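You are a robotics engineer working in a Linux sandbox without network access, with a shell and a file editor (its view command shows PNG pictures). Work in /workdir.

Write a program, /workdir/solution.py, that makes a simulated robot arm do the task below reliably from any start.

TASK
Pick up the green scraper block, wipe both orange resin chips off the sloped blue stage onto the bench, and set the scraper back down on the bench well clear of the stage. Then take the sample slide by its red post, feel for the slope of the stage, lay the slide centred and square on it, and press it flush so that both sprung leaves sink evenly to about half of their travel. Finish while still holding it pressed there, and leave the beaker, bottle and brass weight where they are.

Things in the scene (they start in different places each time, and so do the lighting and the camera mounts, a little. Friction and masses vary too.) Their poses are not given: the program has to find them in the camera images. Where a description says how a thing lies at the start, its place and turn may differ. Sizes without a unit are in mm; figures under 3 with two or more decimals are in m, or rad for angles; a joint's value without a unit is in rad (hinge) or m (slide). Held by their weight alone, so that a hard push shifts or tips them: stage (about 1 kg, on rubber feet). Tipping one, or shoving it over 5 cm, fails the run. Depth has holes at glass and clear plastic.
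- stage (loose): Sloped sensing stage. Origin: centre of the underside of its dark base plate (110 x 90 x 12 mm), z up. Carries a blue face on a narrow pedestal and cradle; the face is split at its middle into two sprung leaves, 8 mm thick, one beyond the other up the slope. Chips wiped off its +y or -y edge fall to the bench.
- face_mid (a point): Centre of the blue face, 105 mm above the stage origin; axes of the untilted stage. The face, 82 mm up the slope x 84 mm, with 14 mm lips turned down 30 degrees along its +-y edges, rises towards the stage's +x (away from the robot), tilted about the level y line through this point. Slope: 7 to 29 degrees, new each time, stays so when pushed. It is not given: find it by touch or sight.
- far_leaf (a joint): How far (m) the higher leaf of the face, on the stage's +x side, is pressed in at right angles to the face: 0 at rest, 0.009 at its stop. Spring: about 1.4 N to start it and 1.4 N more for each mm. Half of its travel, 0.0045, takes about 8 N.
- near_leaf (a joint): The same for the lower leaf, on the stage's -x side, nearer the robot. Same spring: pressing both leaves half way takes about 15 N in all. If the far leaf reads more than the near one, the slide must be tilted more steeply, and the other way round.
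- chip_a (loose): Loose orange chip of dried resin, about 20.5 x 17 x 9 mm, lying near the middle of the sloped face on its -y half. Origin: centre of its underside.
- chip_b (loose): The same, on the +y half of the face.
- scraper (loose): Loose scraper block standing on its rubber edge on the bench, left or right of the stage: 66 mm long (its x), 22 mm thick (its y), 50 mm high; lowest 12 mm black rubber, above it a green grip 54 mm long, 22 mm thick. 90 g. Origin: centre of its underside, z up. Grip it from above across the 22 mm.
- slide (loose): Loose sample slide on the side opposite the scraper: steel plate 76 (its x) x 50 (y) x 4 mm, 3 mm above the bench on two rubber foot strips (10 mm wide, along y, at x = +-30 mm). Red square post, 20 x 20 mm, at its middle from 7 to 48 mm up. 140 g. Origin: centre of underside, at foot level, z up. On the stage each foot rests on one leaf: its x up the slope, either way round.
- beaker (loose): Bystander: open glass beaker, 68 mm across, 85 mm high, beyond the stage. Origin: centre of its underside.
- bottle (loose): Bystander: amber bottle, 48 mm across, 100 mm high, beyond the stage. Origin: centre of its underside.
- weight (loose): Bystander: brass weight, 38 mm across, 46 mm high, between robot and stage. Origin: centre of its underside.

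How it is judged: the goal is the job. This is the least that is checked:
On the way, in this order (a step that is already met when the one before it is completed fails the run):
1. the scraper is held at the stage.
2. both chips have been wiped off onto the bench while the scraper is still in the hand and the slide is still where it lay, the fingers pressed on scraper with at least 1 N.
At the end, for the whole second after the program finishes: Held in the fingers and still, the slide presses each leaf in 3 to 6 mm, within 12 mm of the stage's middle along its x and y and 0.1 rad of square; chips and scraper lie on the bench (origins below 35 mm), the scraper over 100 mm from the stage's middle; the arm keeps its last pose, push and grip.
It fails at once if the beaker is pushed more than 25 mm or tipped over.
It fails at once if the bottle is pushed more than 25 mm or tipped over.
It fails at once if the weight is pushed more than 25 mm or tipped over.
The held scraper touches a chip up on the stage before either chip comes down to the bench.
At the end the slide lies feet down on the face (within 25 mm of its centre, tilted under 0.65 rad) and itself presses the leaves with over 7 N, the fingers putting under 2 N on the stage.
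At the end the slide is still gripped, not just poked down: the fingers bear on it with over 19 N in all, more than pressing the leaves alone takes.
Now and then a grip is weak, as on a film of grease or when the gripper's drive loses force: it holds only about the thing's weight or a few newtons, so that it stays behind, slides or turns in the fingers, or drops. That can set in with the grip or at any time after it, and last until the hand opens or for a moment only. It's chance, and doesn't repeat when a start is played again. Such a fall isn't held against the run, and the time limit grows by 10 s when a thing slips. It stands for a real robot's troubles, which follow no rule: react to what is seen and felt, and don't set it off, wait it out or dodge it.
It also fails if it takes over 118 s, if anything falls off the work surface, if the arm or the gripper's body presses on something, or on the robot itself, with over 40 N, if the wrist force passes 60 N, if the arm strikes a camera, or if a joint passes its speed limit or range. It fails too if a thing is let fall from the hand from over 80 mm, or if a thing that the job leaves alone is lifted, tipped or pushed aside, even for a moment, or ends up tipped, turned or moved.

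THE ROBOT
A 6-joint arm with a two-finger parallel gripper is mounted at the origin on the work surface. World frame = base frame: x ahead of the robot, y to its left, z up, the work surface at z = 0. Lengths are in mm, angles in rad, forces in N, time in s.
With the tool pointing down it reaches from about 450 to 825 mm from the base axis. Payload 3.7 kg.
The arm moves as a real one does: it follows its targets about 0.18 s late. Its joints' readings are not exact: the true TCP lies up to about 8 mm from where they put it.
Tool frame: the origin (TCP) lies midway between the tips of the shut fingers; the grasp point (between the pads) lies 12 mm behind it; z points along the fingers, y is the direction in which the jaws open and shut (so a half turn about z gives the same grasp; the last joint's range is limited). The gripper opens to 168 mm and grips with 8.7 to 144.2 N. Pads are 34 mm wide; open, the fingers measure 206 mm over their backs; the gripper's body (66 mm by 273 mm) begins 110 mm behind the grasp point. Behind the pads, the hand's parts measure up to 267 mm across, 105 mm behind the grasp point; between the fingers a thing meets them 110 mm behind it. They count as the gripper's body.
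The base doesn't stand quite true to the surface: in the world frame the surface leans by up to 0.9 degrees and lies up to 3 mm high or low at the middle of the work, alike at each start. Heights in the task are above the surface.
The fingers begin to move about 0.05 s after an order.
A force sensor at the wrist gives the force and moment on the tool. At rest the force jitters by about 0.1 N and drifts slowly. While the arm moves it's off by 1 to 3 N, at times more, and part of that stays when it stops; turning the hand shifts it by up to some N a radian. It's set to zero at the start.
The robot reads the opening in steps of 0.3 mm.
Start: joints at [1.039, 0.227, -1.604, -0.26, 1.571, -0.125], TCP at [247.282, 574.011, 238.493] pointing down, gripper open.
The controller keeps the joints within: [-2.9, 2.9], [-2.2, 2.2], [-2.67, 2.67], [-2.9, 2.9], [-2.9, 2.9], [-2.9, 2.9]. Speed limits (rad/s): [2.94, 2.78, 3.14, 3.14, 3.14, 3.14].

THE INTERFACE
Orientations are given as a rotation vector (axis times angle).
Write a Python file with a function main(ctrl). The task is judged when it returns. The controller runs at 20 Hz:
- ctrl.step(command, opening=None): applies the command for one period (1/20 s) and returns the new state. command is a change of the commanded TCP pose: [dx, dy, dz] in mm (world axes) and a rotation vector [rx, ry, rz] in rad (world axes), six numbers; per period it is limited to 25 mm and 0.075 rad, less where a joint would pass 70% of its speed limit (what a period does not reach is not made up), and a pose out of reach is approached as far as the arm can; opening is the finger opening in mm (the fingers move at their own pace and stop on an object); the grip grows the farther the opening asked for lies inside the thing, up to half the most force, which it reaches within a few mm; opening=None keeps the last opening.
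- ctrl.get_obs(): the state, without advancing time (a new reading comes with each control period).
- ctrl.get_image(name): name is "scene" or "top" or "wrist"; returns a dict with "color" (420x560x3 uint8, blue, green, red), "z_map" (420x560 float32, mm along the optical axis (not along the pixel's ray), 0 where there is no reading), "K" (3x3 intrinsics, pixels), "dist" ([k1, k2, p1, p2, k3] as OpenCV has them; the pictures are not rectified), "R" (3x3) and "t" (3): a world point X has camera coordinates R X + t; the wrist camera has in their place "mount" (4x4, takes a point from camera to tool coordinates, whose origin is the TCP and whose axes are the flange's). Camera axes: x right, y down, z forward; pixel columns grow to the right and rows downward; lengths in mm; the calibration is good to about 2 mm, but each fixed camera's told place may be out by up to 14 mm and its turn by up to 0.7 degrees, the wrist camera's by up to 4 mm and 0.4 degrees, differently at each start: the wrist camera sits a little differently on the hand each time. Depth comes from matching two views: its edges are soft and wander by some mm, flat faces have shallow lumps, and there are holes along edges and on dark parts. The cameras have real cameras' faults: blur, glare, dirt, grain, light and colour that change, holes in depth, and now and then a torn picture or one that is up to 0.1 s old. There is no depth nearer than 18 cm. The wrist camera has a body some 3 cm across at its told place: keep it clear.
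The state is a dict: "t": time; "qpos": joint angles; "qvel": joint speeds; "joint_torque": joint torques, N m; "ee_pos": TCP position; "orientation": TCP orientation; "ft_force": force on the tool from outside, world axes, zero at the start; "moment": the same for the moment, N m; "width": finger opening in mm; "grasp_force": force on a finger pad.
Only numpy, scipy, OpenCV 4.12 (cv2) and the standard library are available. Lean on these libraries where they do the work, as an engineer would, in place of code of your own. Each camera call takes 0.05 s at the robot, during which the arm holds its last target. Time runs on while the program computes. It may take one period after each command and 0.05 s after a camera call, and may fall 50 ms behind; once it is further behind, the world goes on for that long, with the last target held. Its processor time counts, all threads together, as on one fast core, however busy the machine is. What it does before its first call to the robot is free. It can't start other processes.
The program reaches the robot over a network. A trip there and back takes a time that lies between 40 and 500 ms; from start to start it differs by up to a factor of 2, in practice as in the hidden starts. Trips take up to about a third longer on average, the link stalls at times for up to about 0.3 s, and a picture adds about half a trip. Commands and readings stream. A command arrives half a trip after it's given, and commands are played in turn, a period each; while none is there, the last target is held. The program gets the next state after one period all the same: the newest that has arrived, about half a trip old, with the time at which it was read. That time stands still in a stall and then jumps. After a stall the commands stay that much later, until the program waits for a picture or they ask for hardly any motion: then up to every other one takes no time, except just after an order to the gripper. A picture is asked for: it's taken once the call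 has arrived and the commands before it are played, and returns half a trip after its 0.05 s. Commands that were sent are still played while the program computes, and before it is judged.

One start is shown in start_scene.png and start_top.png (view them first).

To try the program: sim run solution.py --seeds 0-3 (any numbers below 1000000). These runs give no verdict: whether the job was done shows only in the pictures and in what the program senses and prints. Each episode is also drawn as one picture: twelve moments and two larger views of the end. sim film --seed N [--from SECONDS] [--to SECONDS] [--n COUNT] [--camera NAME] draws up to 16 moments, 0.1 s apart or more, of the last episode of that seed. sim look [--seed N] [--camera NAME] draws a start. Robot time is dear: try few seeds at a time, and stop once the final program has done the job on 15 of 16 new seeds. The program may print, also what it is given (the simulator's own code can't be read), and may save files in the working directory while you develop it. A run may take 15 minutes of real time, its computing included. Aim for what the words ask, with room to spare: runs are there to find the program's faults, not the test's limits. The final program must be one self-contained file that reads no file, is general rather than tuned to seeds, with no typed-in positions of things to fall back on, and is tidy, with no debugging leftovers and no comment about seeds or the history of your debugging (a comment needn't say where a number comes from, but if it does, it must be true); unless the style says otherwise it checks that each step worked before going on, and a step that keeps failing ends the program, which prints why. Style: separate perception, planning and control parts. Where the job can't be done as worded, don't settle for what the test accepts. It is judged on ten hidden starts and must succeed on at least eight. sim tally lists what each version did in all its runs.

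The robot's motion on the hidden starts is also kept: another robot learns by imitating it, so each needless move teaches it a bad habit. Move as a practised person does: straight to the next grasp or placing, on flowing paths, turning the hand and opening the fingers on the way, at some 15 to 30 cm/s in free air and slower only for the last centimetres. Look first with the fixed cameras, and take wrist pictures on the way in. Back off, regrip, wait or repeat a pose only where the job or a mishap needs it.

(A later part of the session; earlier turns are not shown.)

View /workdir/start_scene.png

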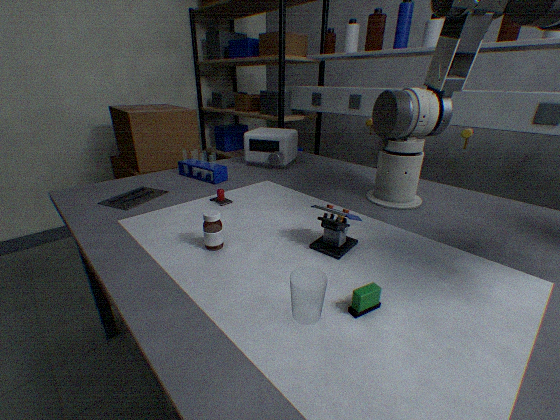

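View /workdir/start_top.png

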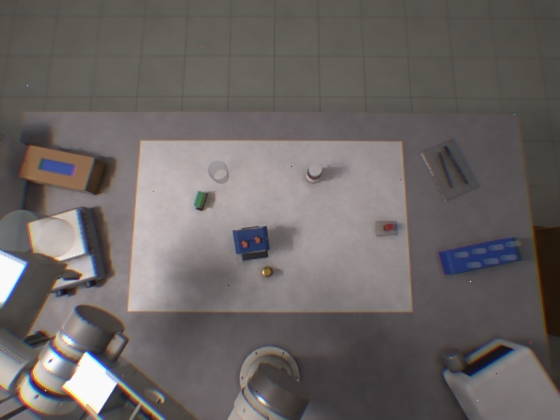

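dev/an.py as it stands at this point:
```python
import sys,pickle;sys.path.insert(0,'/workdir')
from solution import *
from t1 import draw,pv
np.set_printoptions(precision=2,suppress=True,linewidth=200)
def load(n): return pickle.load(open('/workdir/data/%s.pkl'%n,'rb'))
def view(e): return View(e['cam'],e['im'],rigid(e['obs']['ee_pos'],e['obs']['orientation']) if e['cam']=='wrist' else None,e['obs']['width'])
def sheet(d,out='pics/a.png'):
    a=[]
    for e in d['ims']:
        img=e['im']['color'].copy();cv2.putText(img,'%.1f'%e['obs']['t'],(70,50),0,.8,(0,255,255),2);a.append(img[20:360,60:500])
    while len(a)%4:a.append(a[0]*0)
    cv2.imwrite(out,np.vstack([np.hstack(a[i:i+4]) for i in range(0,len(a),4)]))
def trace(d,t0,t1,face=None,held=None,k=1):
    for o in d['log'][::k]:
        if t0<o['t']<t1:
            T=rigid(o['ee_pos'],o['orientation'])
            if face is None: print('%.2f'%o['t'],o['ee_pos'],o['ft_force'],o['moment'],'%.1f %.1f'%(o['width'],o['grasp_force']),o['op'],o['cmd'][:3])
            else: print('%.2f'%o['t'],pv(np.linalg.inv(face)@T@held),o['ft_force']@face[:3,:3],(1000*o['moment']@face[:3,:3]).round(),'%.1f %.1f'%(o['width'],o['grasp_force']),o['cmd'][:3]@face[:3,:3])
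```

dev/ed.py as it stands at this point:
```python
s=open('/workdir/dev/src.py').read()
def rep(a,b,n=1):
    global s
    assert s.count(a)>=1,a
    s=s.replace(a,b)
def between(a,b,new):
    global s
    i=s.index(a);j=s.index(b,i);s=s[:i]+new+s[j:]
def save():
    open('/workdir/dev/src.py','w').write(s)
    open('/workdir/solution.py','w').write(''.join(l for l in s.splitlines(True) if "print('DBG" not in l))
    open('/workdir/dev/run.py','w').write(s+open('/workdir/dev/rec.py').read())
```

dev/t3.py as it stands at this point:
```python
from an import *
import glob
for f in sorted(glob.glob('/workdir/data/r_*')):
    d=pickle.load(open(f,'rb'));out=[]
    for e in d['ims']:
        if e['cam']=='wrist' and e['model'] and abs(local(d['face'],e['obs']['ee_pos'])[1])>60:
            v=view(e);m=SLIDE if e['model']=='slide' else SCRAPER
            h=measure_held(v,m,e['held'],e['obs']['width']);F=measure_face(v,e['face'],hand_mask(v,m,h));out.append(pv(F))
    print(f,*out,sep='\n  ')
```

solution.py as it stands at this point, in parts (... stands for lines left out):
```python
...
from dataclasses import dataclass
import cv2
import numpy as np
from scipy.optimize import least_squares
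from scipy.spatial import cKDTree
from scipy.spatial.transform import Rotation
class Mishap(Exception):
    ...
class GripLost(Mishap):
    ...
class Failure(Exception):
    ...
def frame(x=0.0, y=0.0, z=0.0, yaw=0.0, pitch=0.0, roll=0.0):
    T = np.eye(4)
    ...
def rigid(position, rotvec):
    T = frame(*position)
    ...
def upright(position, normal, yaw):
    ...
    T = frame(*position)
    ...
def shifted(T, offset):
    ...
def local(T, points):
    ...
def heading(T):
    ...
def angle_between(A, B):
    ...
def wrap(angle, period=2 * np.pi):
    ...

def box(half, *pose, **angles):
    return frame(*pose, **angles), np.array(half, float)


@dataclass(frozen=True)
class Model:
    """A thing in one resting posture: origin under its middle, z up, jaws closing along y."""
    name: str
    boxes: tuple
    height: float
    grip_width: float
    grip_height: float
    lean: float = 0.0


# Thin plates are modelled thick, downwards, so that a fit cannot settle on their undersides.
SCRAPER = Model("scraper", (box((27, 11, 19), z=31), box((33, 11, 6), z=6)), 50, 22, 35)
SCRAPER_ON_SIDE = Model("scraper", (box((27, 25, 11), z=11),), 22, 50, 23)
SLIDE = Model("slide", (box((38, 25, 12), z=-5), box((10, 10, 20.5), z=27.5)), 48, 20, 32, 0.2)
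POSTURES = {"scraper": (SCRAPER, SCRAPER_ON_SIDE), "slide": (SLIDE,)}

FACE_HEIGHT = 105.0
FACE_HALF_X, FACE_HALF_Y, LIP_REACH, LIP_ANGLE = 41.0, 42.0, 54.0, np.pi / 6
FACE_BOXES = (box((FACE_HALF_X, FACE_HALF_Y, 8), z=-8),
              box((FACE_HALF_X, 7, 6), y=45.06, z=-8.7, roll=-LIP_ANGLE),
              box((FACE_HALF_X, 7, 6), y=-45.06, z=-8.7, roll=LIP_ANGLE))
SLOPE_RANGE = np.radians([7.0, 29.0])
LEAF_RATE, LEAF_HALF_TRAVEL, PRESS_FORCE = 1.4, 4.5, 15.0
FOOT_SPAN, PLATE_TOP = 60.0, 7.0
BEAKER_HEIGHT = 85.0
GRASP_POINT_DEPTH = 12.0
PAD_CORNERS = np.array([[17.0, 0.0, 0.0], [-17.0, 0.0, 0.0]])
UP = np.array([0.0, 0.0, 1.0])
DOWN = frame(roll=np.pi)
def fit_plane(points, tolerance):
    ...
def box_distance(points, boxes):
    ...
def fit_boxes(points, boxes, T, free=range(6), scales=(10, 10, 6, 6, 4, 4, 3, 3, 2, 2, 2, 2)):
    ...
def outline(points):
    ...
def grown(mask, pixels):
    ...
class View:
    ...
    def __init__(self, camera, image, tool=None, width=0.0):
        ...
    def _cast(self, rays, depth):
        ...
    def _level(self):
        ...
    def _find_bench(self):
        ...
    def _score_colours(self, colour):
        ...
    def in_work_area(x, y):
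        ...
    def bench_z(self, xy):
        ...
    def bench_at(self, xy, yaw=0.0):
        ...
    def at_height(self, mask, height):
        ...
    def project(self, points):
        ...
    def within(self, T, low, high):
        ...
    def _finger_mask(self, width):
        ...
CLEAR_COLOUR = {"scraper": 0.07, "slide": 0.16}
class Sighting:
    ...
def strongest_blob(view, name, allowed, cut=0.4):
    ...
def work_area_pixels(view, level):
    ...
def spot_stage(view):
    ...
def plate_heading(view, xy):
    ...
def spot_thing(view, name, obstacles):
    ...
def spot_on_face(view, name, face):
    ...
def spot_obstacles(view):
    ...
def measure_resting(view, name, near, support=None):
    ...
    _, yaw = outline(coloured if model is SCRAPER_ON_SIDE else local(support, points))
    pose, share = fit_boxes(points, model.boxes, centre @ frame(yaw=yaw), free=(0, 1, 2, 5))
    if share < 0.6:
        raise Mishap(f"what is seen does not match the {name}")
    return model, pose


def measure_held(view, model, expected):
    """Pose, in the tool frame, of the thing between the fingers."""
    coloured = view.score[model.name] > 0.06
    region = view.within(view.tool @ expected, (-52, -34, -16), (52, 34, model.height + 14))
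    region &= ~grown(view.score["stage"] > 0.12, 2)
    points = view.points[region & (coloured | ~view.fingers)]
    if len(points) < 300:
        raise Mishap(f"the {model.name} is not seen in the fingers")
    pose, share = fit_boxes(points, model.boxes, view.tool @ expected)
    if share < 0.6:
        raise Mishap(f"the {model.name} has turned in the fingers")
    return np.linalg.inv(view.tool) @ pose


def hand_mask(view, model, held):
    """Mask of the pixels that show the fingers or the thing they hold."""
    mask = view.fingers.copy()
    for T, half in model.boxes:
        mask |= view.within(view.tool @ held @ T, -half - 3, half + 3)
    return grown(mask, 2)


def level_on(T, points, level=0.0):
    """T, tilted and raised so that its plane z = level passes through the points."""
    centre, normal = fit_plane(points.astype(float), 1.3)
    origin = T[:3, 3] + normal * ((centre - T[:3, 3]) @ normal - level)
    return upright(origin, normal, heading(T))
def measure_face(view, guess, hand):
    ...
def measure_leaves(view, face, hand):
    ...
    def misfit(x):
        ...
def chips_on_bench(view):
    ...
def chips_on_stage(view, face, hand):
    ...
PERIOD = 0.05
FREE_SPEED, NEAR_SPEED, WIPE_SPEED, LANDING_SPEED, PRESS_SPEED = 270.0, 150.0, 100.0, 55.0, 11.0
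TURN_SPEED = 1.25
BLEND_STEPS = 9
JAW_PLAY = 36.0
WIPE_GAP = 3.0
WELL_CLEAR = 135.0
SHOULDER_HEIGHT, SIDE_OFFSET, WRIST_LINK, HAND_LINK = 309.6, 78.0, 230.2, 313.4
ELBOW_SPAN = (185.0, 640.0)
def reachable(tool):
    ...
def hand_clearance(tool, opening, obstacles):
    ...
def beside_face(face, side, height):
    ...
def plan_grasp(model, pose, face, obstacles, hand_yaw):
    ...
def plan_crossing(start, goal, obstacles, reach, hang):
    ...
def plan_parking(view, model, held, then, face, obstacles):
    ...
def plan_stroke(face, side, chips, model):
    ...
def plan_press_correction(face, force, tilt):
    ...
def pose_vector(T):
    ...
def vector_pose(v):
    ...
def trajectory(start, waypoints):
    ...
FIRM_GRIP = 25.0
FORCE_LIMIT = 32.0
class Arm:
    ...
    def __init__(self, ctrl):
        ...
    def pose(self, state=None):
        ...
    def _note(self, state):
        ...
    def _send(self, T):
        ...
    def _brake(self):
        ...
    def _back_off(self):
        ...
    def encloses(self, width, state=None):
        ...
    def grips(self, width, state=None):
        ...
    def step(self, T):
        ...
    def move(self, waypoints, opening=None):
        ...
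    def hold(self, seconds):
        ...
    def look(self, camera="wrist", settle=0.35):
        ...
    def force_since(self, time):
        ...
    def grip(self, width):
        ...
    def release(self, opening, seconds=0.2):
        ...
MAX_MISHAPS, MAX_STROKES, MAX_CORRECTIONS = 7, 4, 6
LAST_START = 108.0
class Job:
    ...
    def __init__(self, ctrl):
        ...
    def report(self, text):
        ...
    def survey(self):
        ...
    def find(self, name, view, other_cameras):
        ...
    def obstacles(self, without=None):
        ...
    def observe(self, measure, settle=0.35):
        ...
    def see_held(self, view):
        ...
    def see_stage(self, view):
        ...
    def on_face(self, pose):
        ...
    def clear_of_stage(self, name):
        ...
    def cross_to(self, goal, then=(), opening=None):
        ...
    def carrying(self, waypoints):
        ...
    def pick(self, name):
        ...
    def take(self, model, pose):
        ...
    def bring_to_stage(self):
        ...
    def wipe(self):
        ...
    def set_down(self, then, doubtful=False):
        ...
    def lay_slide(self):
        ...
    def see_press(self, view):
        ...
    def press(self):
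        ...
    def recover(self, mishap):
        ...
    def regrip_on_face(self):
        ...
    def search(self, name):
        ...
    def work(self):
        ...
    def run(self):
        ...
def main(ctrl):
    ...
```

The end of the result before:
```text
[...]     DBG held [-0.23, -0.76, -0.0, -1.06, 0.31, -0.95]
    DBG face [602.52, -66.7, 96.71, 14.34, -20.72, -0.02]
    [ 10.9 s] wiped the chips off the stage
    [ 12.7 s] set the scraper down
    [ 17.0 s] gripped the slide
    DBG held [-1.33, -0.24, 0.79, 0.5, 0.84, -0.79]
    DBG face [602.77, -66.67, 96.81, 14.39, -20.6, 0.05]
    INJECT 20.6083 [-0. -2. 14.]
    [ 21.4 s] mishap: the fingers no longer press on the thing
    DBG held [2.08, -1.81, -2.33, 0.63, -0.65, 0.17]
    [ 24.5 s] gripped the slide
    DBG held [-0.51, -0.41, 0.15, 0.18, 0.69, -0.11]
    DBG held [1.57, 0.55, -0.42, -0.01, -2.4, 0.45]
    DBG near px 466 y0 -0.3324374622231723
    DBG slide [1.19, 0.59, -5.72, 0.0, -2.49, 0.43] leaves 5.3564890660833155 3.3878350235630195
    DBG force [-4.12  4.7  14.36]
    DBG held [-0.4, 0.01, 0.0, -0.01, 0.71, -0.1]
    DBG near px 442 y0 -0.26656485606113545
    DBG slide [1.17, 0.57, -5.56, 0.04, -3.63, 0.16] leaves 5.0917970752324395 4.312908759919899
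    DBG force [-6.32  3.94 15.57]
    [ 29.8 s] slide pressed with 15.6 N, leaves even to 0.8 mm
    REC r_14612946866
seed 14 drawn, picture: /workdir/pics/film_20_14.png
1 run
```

```bash
cd /workdir/dev; python3 -c "
from an import *
d=load('r_14567226131');d['ims']=d['ims'][4:12];sheet(d,'../pics/a.png')
d=load('r_14490027223');sheet(d,'../pics/b.png');trace(d,24.3,27)
print([(e['cam'],e['obs']['t']) for e in d['ims']])
d=load('r_14612946866');sheet(d,'../pics/c.png');"
```

View /workdir/pics/a.png

View /workdir/pics/b.png

View /workdir/pics/c.png

```text
24.32 [ 451.18 -386.56   14.53] [-0.48  0.56 -0.23] [-0.46  0.21 -0.  ] 55.9 0.0 11 [0. 0. 0.]
24.40 [ 451.84 -386.23   12.69] [-0.14  0.52 -0.14] [-0.45  0.21 -0.  ] 55.9 0.0 11 [0. 0. 0.]
24.45 [ 452.14 -386.21   12.24] [-0.25  0.47  0.36] [-0.45  0.2  -0.  ] 55.9 0.0 11 [0. 0. 0.]
24.50 [ 452.35 -386.25   12.06] [-0.25  0.44  0.57] [-0.46  0.21 -0.01] 55.9 0.0 11 [0. 0. 0.]
24.55 [ 452.47 -386.31   12.01] [-0.36  0.21  0.24] [-0.46  0.21 -0.  ] 55.3 0.0 11 [0. 0. 0.]
24.59 [ 452.5  -386.36   11.99] [-0.37  0.31  0.55] [-0.46  0.21 -0.  ] 51.6 0.0 11 [0. 0. 0.]
24.64 [ 452.5  -386.37   11.92] [-0.46  0.02  0.21] [-0.46  0.21 -0.  ] 45.1 0.0 11 [0. 0. 0.]
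24.69 [ 452.47 -386.33   11.81] [-0.61 -0.    0.37] [-0.46  0.21 -0.  ] 37.8 0.0 11 [0. 0. 0.]
24.75 [ 452.42 -386.25   11.63] [-0.63 -0.18  0.37] [-0.46  0.21 -0.01] 28.9 0.0 11 [0. 0. 0.]
24.80 [ 452.35 -386.18   11.46] [-1.33  1.15  1.9 ] [-0.1   0.67  0.07] 21.2 1.4 11 [0. 0. 0.]
24.85 [ 452.33 -386.19   11.44] [-4.23  3.3   8.63] [0.97 1.3  0.23] 19.6 72.1 11 [0. 0. 0.]
24.90 [ 452.33 -386.19   11.44] [-4.16  3.25  8.71] [0.94 1.31 0.22] 19.6 72.1 11 [0.   0.   0.14]
24.96 [ 452.33 -386.19   11.44] [-4.02  3.01  8.76] [0.92 1.32 0.23] 19.6 72.1 11 [0.   0.   0.66]
25.01 [ 452.32 -386.19   11.43] [-2.72  0.96  5.  ] [0.18 0.92 0.07] 19.6 72.2 11 [0.   0.   1.64]
25.05 [ 452.29 -386.19   11.39] [-1.57  0.51  1.86] [-0.17  0.59  0.04] 20.0 17.2 11 [0. 0. 3.]
25.09 [ 452.27 -386.18   11.34] [-0.64 -0.16  1.16] [-0.35  0.41  0.01] 20.0 9.9 11 [0.  0.  4.5]
25.14 [ 452.25 -386.15   11.27] [-0.17 -0.35  1.08] [-0.45  0.2  -0.02] 20.0 9.0 11 [0.  0.  3.6]
25.20 [ 452.25 -386.14   11.2 ] [ 0.18 -0.55  0.83] [-0.48  0.15 -0.03] 20.0 8.9 11 [0.  0.  2.7]
25.25 [ 452.25 -386.13   11.15] [ 0.34 -0.83  0.85] [-0.51  0.07 -0.04] 20.0 8.9 11 [0.  0.  1.8]
25.27 [ 452.24 -386.12   11.13] [ 0.44 -0.88  0.97] [-0.53  0.04 -0.05] 20.0 8.9 11 [0.  0.  0.9]
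25.32 [ 452.24 -386.12   11.13] [ 0.48 -0.62  0.96] [-0.53  0.05 -0.05] 20.0 8.9 11 [0. 0. 0.]
25.38 [ 452.23 -386.11   11.15] [ 0.57 -1.26  0.41] [-0.63  0.   -0.05] 20.0 8.9 11 [0. 0. 0.]
25.45 [ 451.66 -385.36   11.39] [-0.65  0.03 -1.75] [-0.51  0.23 -0.  ] 20.0 8.9 11 [0. 0. 0.]
25.50 [ 451.42 -385.03   12.44] [-0.49 -0.37 -1.16] [-0.51  0.2  -0.  ] 20.0 8.9 11 [0. 0. 0.]
25.56 [ 451.2  -384.73   14.42] [-0.65  0.07 -1.17] [-0.51  0.21 -0.01] 20.0 8.9 11 [0. 0. 0.]
25.61 [ 451.1  -384.58   16.98] [-0.51  0.68 -1.54] [-0.46  0.26  0.01] 20.0 8.9 11 [0. 0. 0.]
25.63 [ 451.18 -384.67   18.6 ] [ 0.13  0.14 -1.01] [-0.52  0.22 -0.  ] 19.6 72.0 11 [0. 0. 0.]
26.18 [ 452.12 -385.82   29.89] [-0.01 -0.01 -0.62] [-0.51  0.24  0.  ] 19.6 72.1 11 [0.   0.   0.14]
26.27 [ 452.18 -385.9    29.97] [-0.05 -0.26 -0.74] [-0.51  0.24 -0.  ] 19.6 72.1 11 [0.   0.   0.66]
26.32 [ 452.19 -385.91   29.96] [-0.24 -0.37 -0.5 ] [-0.5   0.24  0.  ] 19.6 72.1 11 [0.   0.   1.64]
26.38 [ 452.18 -385.9    29.92] [-0.11 -0.37 -0.86] [-0.5   0.24 -0.  ] 19.6 72.1 11 [0. 0. 3.]
26.43 [ 452.16 -385.88   29.87] [-0.27 -0.11 -0.8 ] [-0.5   0.24  0.  ] 19.6 72.1 11 [0.  0.  4.5]
26.44 [ 452.16 -385.87   29.86] [-0.12 -0.11 -0.96] [-0.51  0.23 -0.  ] 19.6 72.1 11 [-0.1   0.07  5.64]
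26.48 [ 452.16 -385.87   29.84] [-0.2  -0.09 -0.77] [-0.5   0.23 -0.  ] 19.6 72.1 11 [-0.46  0.33  5.82]
26.52 [ 452.15 -385.86   29.83] [-0.24 -0.26 -0.81] [-0.5   0.24  0.  ] 19.6 72.1 11 [-1.02  0.75  4.87]
26.62 [ 452.06 -385.73   29.74] [ 0.   -0.65 -0.68] [-0.51  0.22  0.  ] 19.6 72.1 11 [-1.57  1.15  3.14]
26.67 [ 451.87 -385.48   29.7 ] [-0.16 -0.46 -1.19] [-0.52  0.23 -0.01] 19.6 72.1 11 [-1.91  1.4   1.3 ]
26.72 [ 451.63 -385.16   30.15] [-0.18 -0.13 -1.92] [-0.53  0.24  0.  ] 19.6 72.1 11 [-1.9   1.39 -0.09]
26.77 [ 451.41 -384.87   31.59] [ 0.37  0.56 -2.26] [-0.53  0.25  0.  ] 19.6 72.1 11 [-1.54  1.13 -0.78]
26.79 [ 451.34 -384.77   32.8 ] [ 0.36  0.03 -2.31] [-0.53  0.25  0.  ] 19.6 72.1 11 [-0.98  0.72 -0.81]
26.83 [ 451.32 -384.75   35.66] [-0.19  0.22 -2.49] [-0.52  0.26  0.  ] 19.6 72.1 11 [-0.42  0.31 -0.44]
26.88 [ 451.47 -384.95   40.27] [-0.48 -0.16 -2.13] [-0.54  0.23  0.01] 19.6 72.1 11 [-0.09  0.07 -0.1 ]
26.92 [ 451.56 -385.07   43.82] [-0.22  0.43 -1.48] [-0.54  0.22 -0.  ] 19.6 72.1 11 [0. 0. 0.]
26.97 [ 451.58 -385.09   49.4 ] [ 0.45  0.24 -1.  ] [-0.54  0.2  -0.  ] 19.6 72.1 11 [0. 0. 0.]
[('top', 0.35), ('scene', 1.0583), ('wrist', 3.375), ('wrist', 8.3667), ('wrist', 9.1667), ('wrist', 10.8667), ('wrist', 14.85), ('wrist', 18.125), ('wrist', 22.8333), ('wrist', 26.125), ('wrist', 27.7583), ('wrist', 33.075), ('wrist', 38.1333), ('wrist', 41.2417)]
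```

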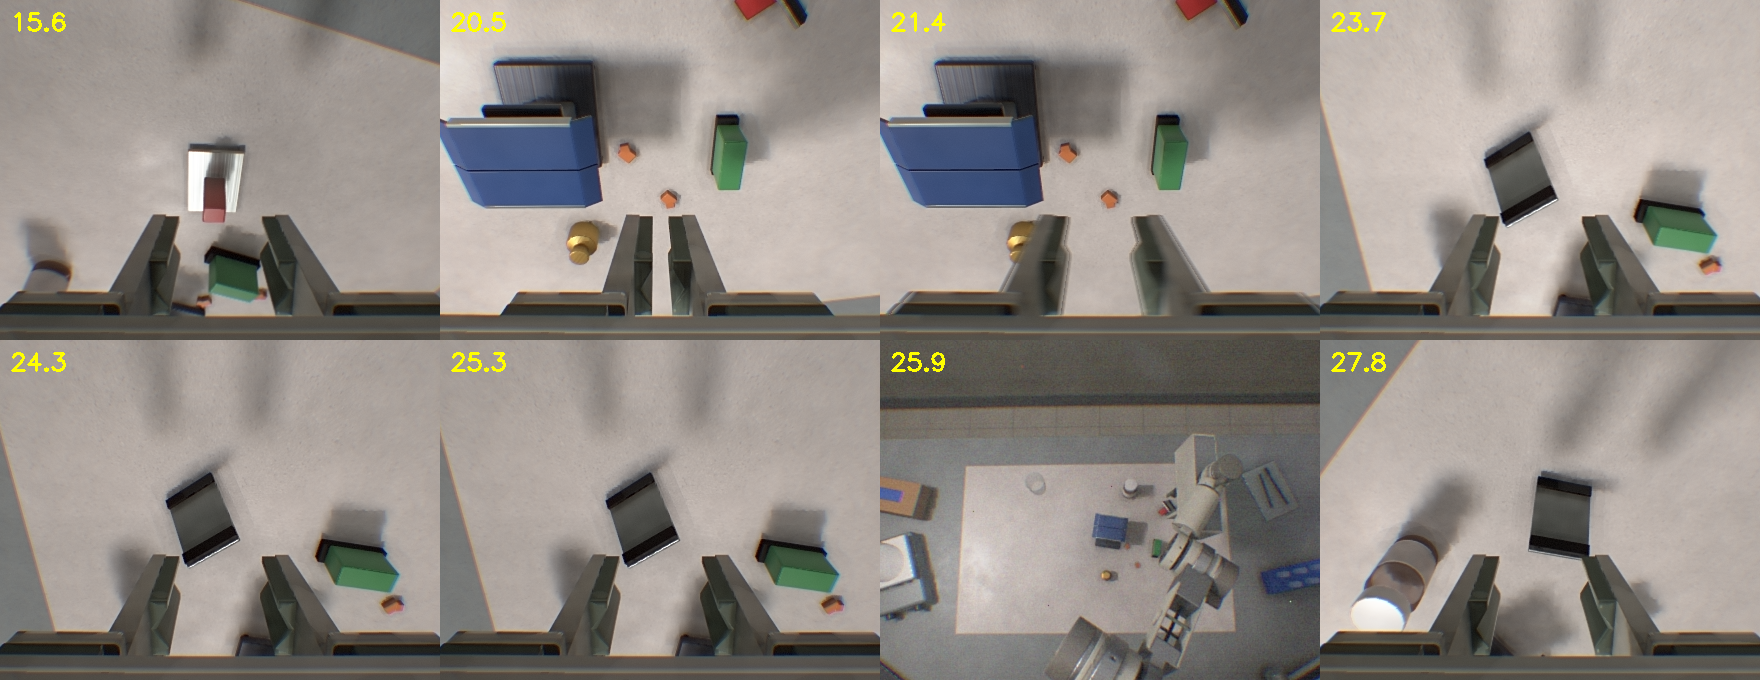

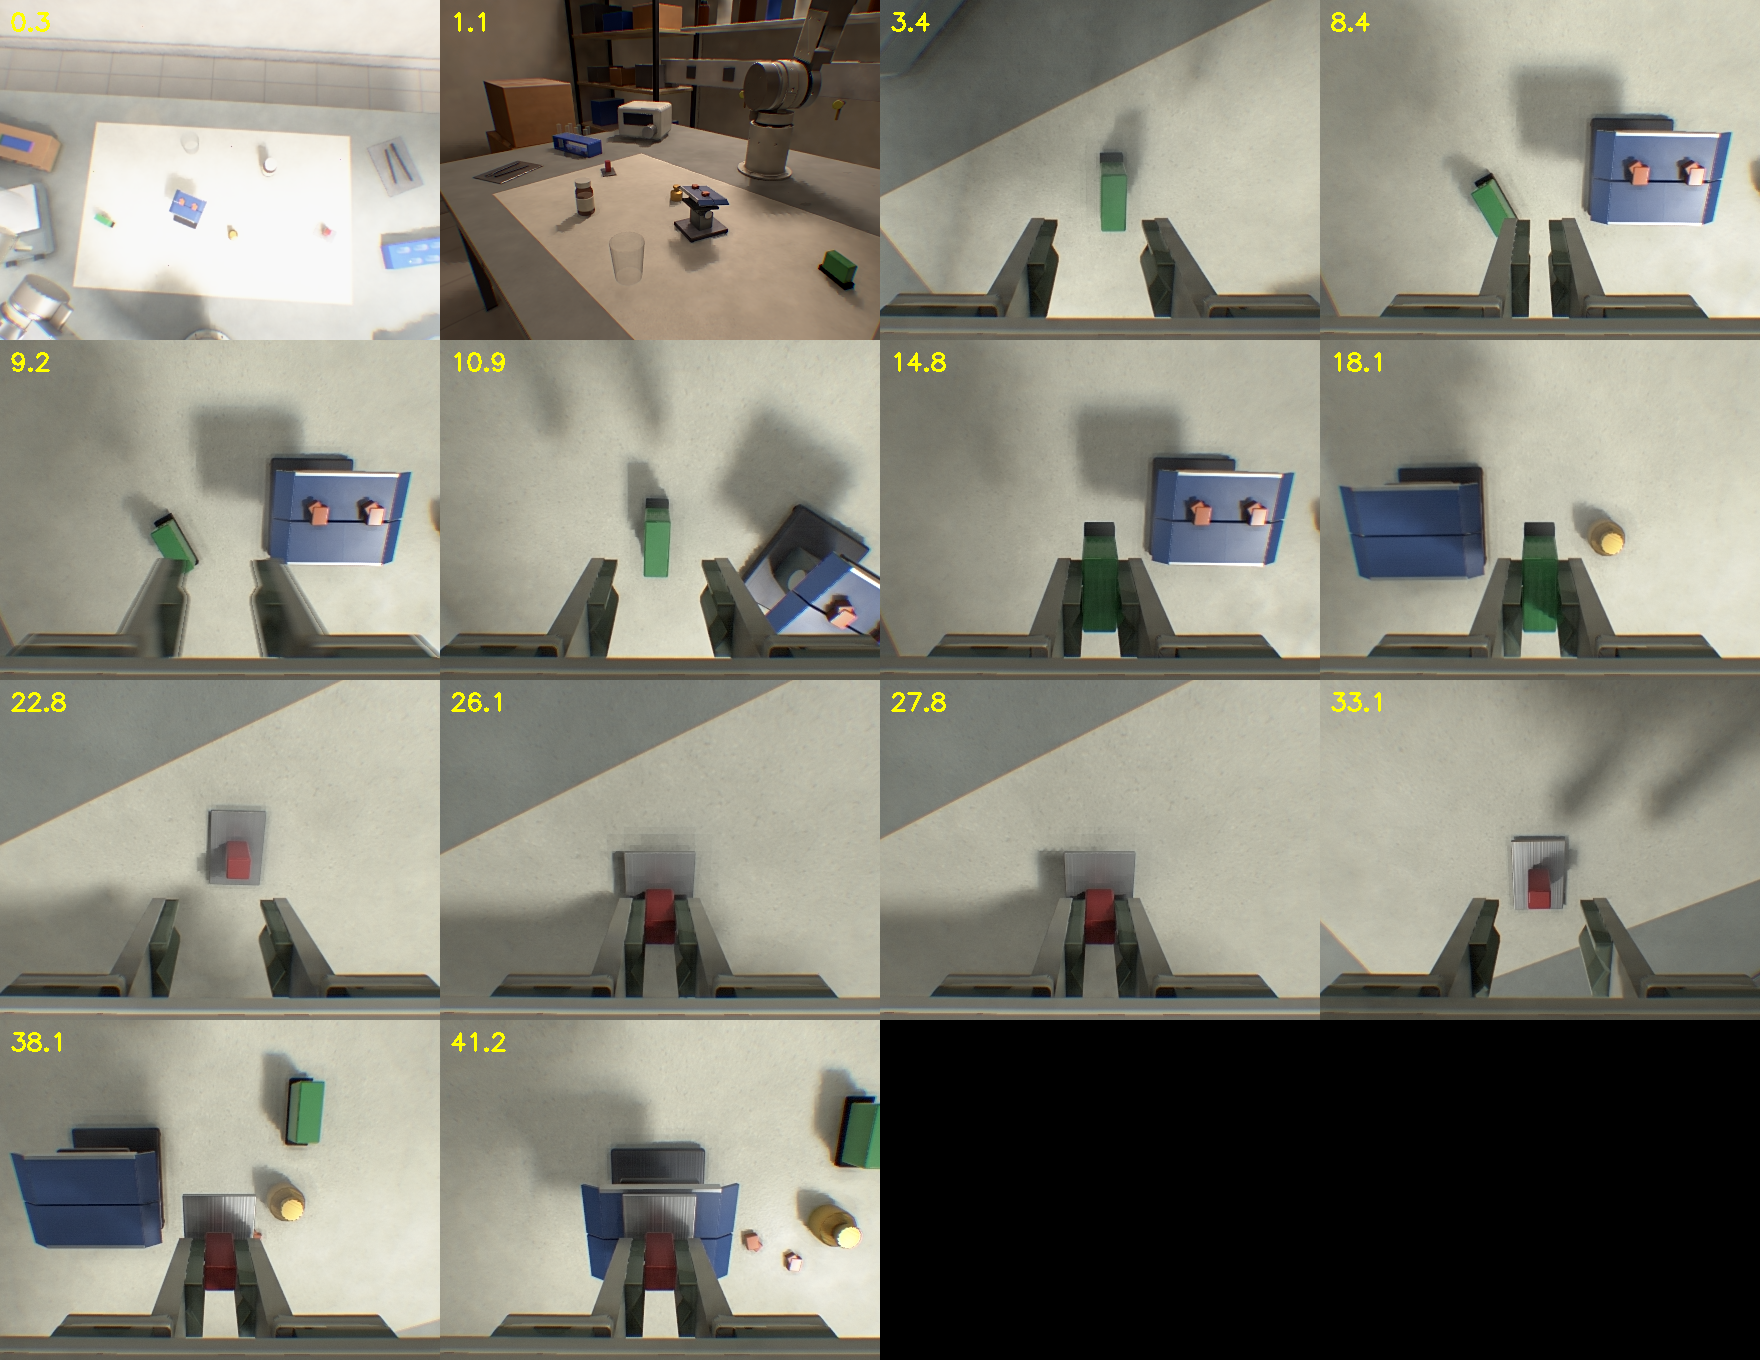

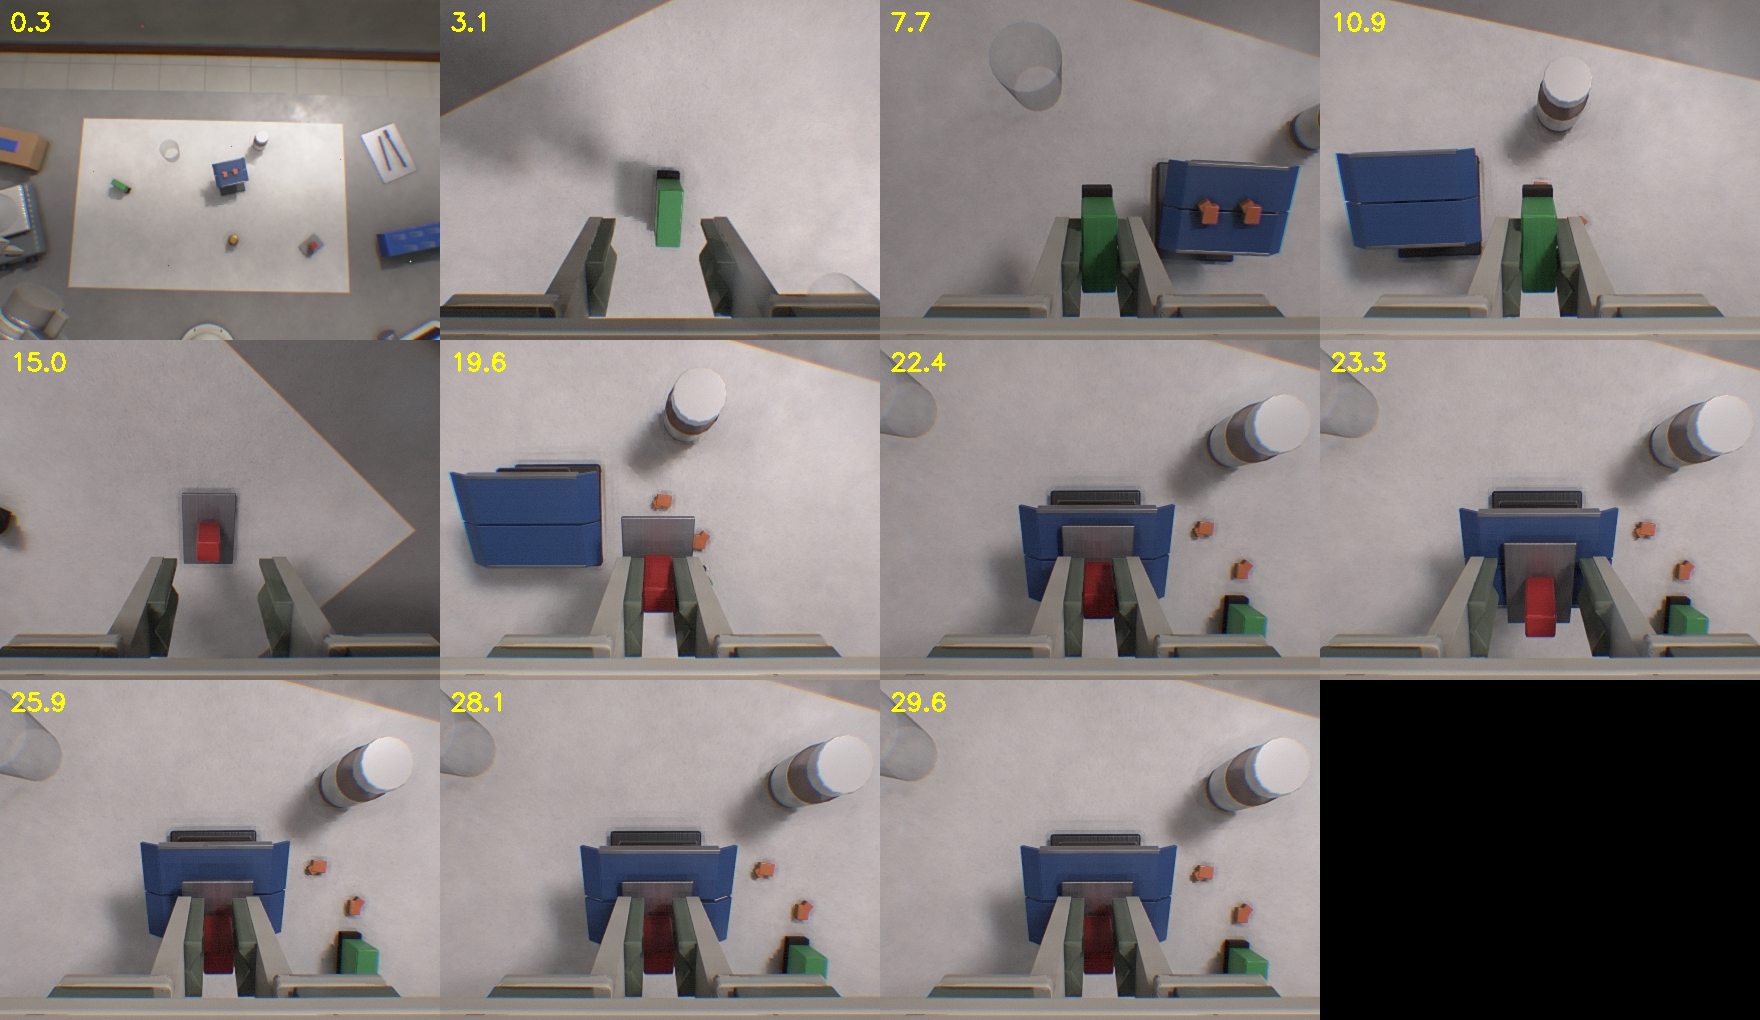

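```bash
cd /workdir/dev; python3 - <<'E'
from ed import *
between("def measure_held","def hand_mask",'''def measure_held(view, model, expected):
    """Pose, in the tool frame, of the thing between the fingers.

    The gripped part is found first, as the face may lie right under the rest.
    """
    pose = view.tool @ expected
    free = ~view.fingers | (view.score[model.name] > 0.06)
    half = model.grip_width / 2
    grip = free & view.within(pose, (-45, -half - 12, 13), (45, half + 12, model.height + 14))
    if grip.sum() < 200:
        raise Mishap(f"the {model.name} is not seen in the fingers")
    pose, _ = fit_boxes(view.points[grip], model.boxes[:1], pose, free=(0, 1, 2),
                        scales=(20, 20, 10, 10, 10, 5, 5, 5))
    for scales in ((8, 8, 5, 5, 3, 3, 3), (2, 2, 2, 2)):
        whole = free & view.within(pose, (-42, -28, 3.5), (42, 28, model.height + 8))
        pose, share = fit_boxes(view.points[whole], model.boxes, pose, scales=scales)
    if share < 0.75:
        raise Mishap(f"the {model.name} has turned in the fingers")
    return np.linalg.inv(view.tool) @ pose


''')
rep("(box((38, 25, 12), z=-5), box((10, 10, 20.5), z=27.5))","(box((10, 10, 20.5), z=27.5), box((38, 25, 12), z=-5))")
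rep('''origin under its middle, z up, jaws closing along y."""''','''origin under its middle, z up, jaws closing along y.

    The first of its boxes is the part that is gripped.
    """''')
save()
E
cat > t4.py <<'E'
from an import *
import glob,solution
a=[]
of=solution.fit_boxes;SH=[]
def fb(*x,**k):
    r=of(*x,**k);SH.append(r[1]);return r
solution.fit_boxes=fb
rng=np.random.default_rng(0)
for f in sorted(glob.glob('/workdir/data/r_*')):
    d=pickle.load(open(f,'rb'));print(f)
    for e in d['ims']:
        if e['cam']=='wrist' and (e['model'] and e['obs']['width']>18 or ('14612' in f and 23<e['obs']['t']<24)):
            v=view(e);m=SCRAPER if e['model']=='scraper' else SLIDE
            h=measure_held(v,m,e['held']);sh=SH[-1];errs=[]
            for k in range(6):
                try:
                    h2=measure_held(v,m,h@frame(*(rng.uniform(-1,1,3)*(14,3,10)),pitch=rng.uniform(-.25,.25)));dd=np.linalg.inv(h)@h2;errs.append((np.linalg.norm(dd[:3,3]),np.degrees(angle_between(h,h2))))
                except Mishap: errs.append((99,99))
            print('  %.1f'%e['obs']['t'],m.name,pv(np.linalg.inv(e['held'])@h),'%.2f'%sh,pv(np.linalg.inv(d['face'])@v.tool@h) if m is SLIDE else '',np.array(errs).T.round(1).tolist())
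            if m is SLIDE:
                img=cv2.resize(e['im']['color'],None,fx=3,fy=3,interpolation=cv2.INTER_CUBIC);draw(img,v,v.tool@h,(SLIDE.boxes[0],box((38,25,.1),z=7)));a.append(img[500:950,670:970])
a=a[-18:];cv2.imwrite('../pics/a.png',np.vstack([np.hstack(a[i:i+6]) for i in (0,6,12)]))
E
mkdir -p ../data/old; mv ../data/r_2141* ../data/old; ls -tr ../data/r_*|tr '\n' ' '; for f in ../data/r_2143*; do mv $f ${f/r_2143/r_0043}; done; python3 t4.py
```

View /workdir/pics/a.png

```text
../data/r_214373761.pkl ../data/r_214373920.pkl ../data/r_214373759.pkl ../data/r_14490027223.pkl ../data/r_14533089622.pkl ../data/r_14567226131.pkl ../data/r_14612946866.pkl /workdir/data/r_004373759.pkl
  7.6 scraper [ 1.4   1.5   1.2  -0.56 -0.94 -0.61] 1.00  [[0.5, 0.0, 0.6, 0.5, 0.5, 0.4], [0.5, 0.0, 0.8, 0.5, 0.4, 0.4]]
  10.9 scraper [ 0.4  -0.6   0.1   1.86 -1.23 -0.3 ] 1.00  [[0.0, 0.0, 0.0, 0.0, 0.0, 0.0], [0.0, 0.0, 0.0, 0.0, 0.0, 0.0]]
  20.7 slide [ 1.2   1.3   0.8   0.59 -1.2  -0.39] 0.99 [ -13.6  -101.8    28.9     0.7    -1.13   -0.54] [[0.1, 0.1, 1.3, 20.1, 20.1, 0.1], [0.9, 0.9, 0.6, 0.4, 0.6, 0.5]]
  23.8 slide [ 0.6   0.4   0.    0.22 -1.26 -0.45] 0.99 [ 1.1   0.3  -4.    0.2  -1.44 -0.48] [[0.4, 0.2, 0.0, 0.4, 0.3, 0.0], [0.2, 0.2, 0.5, 0.2, 0.5, 0.5]]
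  25.5 slide [-0.6  -0.2   0.6   1.47  0.07 -0.23] 1.00 [ 0.9   0.1  -4.5   0.85 -1.43 -0.36] [[0.1, 0.2, 20.1, 0.1, 0.0, 0.1], [0.3, 0.2, 0.5, 0.0, 0.0, 0.2]]
/workdir/data/r_004373761.pkl
  10.0 scraper [-1.7   2.5  -2.2   1.74 -0.47 -0.41] 0.99  [[0.1, 0.1, 0.1, 0.0, 0.0, 0.0], [0.1, 0.1, 0.1, 0.1, 0.1, 0.1]]
  13.2 scraper [ 0.4  -0.4  -0.1  -0.36 -0.83 -0.52] 0.99  [[0.0, 0.0, 0.0, 0.0, 0.0, 0.0], [0.0, 0.0, 0.0, 0.0, 0.0, 0.0]]
  22.0 slide [ 1.9   2.5   0.7  -0.29 -0.81 -0.11] 1.00 [-12.7  105.6   28.6   -0.9   -0.67  -0.38] [[19.9, 0.0, 0.0, 20.0, 19.9, 19.9], [0.9, 0.0, 0.0, 0.9, 1.0, 0.9]]
  25.0 slide [ 0.3   0.2   0.    0.62 -0.64 -0.62] 1.00 [ 0.8   0.4  -4.4   0.71 -0.8  -0.62] [[0.9, 0.1, 0.1, 0.1, 0.1, 0.1], [3.0, 0.6, 0.4, 0.3, 0.4, 0.4]]
  26.6 slide [-0.4  -0.4   0.4   1.64  0.3  -0.91] 1.00 [ 0.7   0.3  -3.8   1.15 -0.67 -0.83] [[99.0, 0.1, 0.1, 0.2, 19.9, 19.8], [99.0, 0.4, 0.0, 0.3, 0.1, 0.4]]
/workdir/data/r_004373920.pkl
  8.4 scraper [ 0.6   3.5  -0.3   1.71 -0.78 -0.98] 0.99  [[0.1, 0.0, 0.0, 0.0, 0.0, 0.1], [0.1, 0.1, 0.0, 0.0, 0.0, 0.1]]
  11.9 scraper [ 0.4   0.5  -0.   -1.71 -0.82 -0.4 ] 0.99  [[0.0, 0.1, 0.2, 0.2, 0.0, 0.1], [0.6, 0.7, 0.8, 0.8, 0.6, 0.7]]
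  20.8 slide [-0.1   3.1  -0.5   0.16 -0.61 -0.61] 1.00 [ -15.3  -100.3    27.2    -0.47   -0.7    -0.71] [[0.0, 0.1, 0.0, 20.0, 0.8, 20.0], [0.1, 0.8, 0.0, 1.4, 0.6, 2.4]]
  24.0 slide [ 0.4   0.8  -0.1  -0.71 -1.18 -0.81] 1.00 [ 1.3   0.8  -4.2  -0.71 -1.39 -0.83] [[0.3, 19.9, 0.3, 20.0, 3.4, 20.0], [0.2, 0.9, 0.3, 1.2, 7.4, 1.2]]
  25.8 slide [ 0.1  -0.6   0.1  -0.03 -0.52 -0.55] 0.99 [ 1.2   0.6  -6.   -0.17 -0.72 -0.69] [[19.9, 0.1, 20.0, 0.3, 0.3, 0.1], [0.4, 0.2, 0.4, 0.2, 0.2, 0.2]]
/workdir/data/r_14490027223.pkl
  14.8 scraper [-0.9   0.1   0.    0.75 -0.01  0.29] 0.99  [[0.0, 0.0, 0.0, 0.1, 0.0, 0.1], [0.0, 0.1, 0.1, 0.1, 0.0, 0.1]]
  18.1 scraper [-0.1   0.1   0.    0.44 -0.26  0.52] 1.00  [[0.0, 0.4, 0.0, 0.0, 0.0, 0.3], [0.0, 0.6, 0.0, 0.0, 0.0, 0.6]]
  26.1 slide [-0.1  -0.4  -6.    0.79 -0.31  0.82] 1.00 [  96.   -473.1  -112.8   -95.4    -1.22   -9.22] [[0.2, 99.0, 0.2, 0.1, 0.0, 0.7], [0.2, 99.0, 0.3, 0.1, 0.0, 0.3]]
  27.8 slide [-0.    0.1  -0.    0.86  0.04 -0.01] 1.00 [  88.7  -469.2   -82.7   -95.39   -0.89  -10.04] [[0.0, 20.0, 9.9, 0.1, 0.1, 0.0], [0.0, 0.8, 12.4, 0.1, 0.1, 0.0]]
  38.1 slide [ 1.2  -1.1   0.3  -0.26 -1.79  0.4 ] 1.00 [ -14.9  -103.8    27.4    -0.47   -1.83    0.52] [[20.2, 20.1, 0.2, 0.1, 20.1, 0.2], [0.5, 0.4, 0.2, 0.2, 0.5, 0.2]]
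  41.2 slide [ 0.    0.    0.   -0.32  0.15 -0.25] 1.00 [ 0.5   0.1  -4.1  -0.36 -0.02 -0.25] [[0.2, 0.1, 0.1, 0.2, 19.9, 0.3], [0.4, 0.1, 0.0, 0.3, 0.3, 0.6]]
/workdir/data/r_14533089622.pkl
  9.2 scraper [-2.4   1.5  -0.3  -0.62  0.18 -0.32] 0.99  [[0.3, 0.1, 0.3, 0.2, 0.3, 0.3], [0.3, 0.1, 0.3, 0.3, 0.3, 0.3]]
  11.8 scraper [-1.5  -0.7  -2.7   0.77  0.17 -0.17] 0.98  [[0.3, 0.1, 0.3, 0.2, 0.2, 0.0], [0.4, 0.2, 0.4, 0.2, 0.3, 0.0]]
  14.0 scraper [ 0.3   0.9  -0.1  -1.78 -0.31  0.12] 0.99  [[0.0, 0.0, 0.0, 0.0, 0.0, 0.0], [0.0, 0.0, 0.0, 0.0, 0.0, 0.0]]
  20.8 scraper [-1.1   1.5   0.1   0.23  0.07 -0.17] 0.99  [[0.0, 0.0, 0.0, 0.1, 0.0, 0.0], [0.0, 0.0, 0.0, 0.3, 0.0, 0.0]]
  29.8 slide [-1.9   3.1  -0.7   0.24 -0.04 -0.74] 0.99 [-17.3  105.5   27.     0.42  -0.03  -0.72] [[2.2, 20.3, 0.3, 0.1, 20.3, 20.3], [0.3, 2.2, 0.3, 0.1, 2.3, 2.2]]
  32.9 slide [ 0.   -0.8  -0.    0.79  0.06  0.02] 0.99 [ 0.1  -0.4  -4.4   0.8  -0.07  0.04] [[0.1, 20.1, 20.0, 20.1, 8.9, 0.2], [0.2, 0.5, 0.4, 0.5, 9.6, 0.8]]
  34.5 slide [-0.6   0.9   0.3  -1.47  0.58  0.01] 0.99 [ 0.    0.1  -5.4  -0.95  0.02  0.11] [[0.2, 99.0, 0.4, 99.0, 0.7, 11.3], [0.1, 99.0, 0.3, 99.0, 0.1, 6.9]]
/workdir/data/r_14567226131.pkl
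  7.9 scraper [-0.9  -0.7   1.   -0.48  0.17  0.05] 0.99  [[0.1, 0.0, 0.0, 0.0, 0.1, 0.0], [0.5, 0.1, 0.0, 0.1, 0.5, 0.0]]
  11.2 scraper [ 0.1  -0.5  -0.    1.63  0.17 -0.4 ] 0.98  [[0.1, 0.1, 0.1, 0.1, 0.0, 0.3], [0.3, 0.3, 0.3, 0.3, 0.0, 0.2]]
/workdir/data/r_14612946866.pkl
  7.7 scraper [-0.7   0.6  -0.1   1.84 -0.36  1.17] 1.00  [[0.0, 0.0, 0.0, 0.0, 0.0, 0.3], [0.4, 0.4, 0.5, 0.5, 0.4, 0.4]]
  10.9 scraper [-0.2  -0.5  -0.   -1.09  0.18 -0.99] 0.99  [[0.1, 0.1, 0.1, 0.1, 0.1, 0.1], [0.1, 0.1, 0.1, 0.1, 0.1, 0.1]]
  19.6 slide [-1.2   0.2   0.7   0.46  0.63 -0.68] 1.00 [ -16.4  -101.5    29.2     0.41    0.49   -0.8 ] [[0.0, 0.1, 0.1, 5.4, 0.4, 0.5], [0.0, 0.0, 0.0, 9.5, 0.2, 0.4]]
  22.4 slide [-6.9   1.   -2.2  -1.54 -0.19  0.11] 0.99 [-7.5  -0.1  -3.9  -1.57 -0.2  -0.03] [[0.3, 99.0, 20.1, 0.1, 20.1, 0.0], [0.1, 99.0, 1.3, 0.1, 0.6, 0.1]]
  23.3 slide [ 1.1   0.6   5.2  -1.56 -3.09 -0.02] 0.87 [ 2.7  -1.    0.6  -0.95 -3.76  0.17] [[99.0, 0.6, 0.4, 99.0, 0.1, 0.6], [99.0, 0.1, 0.1, 99.0, 0.6, 0.4]]
  25.9 slide [-19.4    0.3   -0.3   -1.03  -0.84   0.22] 0.99 [-17.4   -1.2   11.1   -1.56  -3.76   0.3 ] [[1.3, 0.3, 20.1, 0.2, 0.1, 0.1], [0.4, 1.2, 0.5, 0.8, 0.3, 0.2]]
  28.1 slide [-20.    -0.9    1.8    1.19   2.81   2.43] 0.91 [-20.1   -0.8   -2.8    1.2    2.73   2.4 ] [[2.8, 3.4, 3.1, 3.1, 4.5, 3.4], [4.6, 5.0, 4.7, 4.7, 6.0, 5.0]]
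  29.6 slide [-20.9    0.7    0.7   -0.96   1.66  -0.05] 0.98 [-19.     1.3   -5.6   -0.91  -2.67   0.28] [[0.3, 0.1, 0.2, 0.0, 0.1, 0.2], [0.3, 0.1, 0.1, 0.0, 0.3, 0.1]]
```

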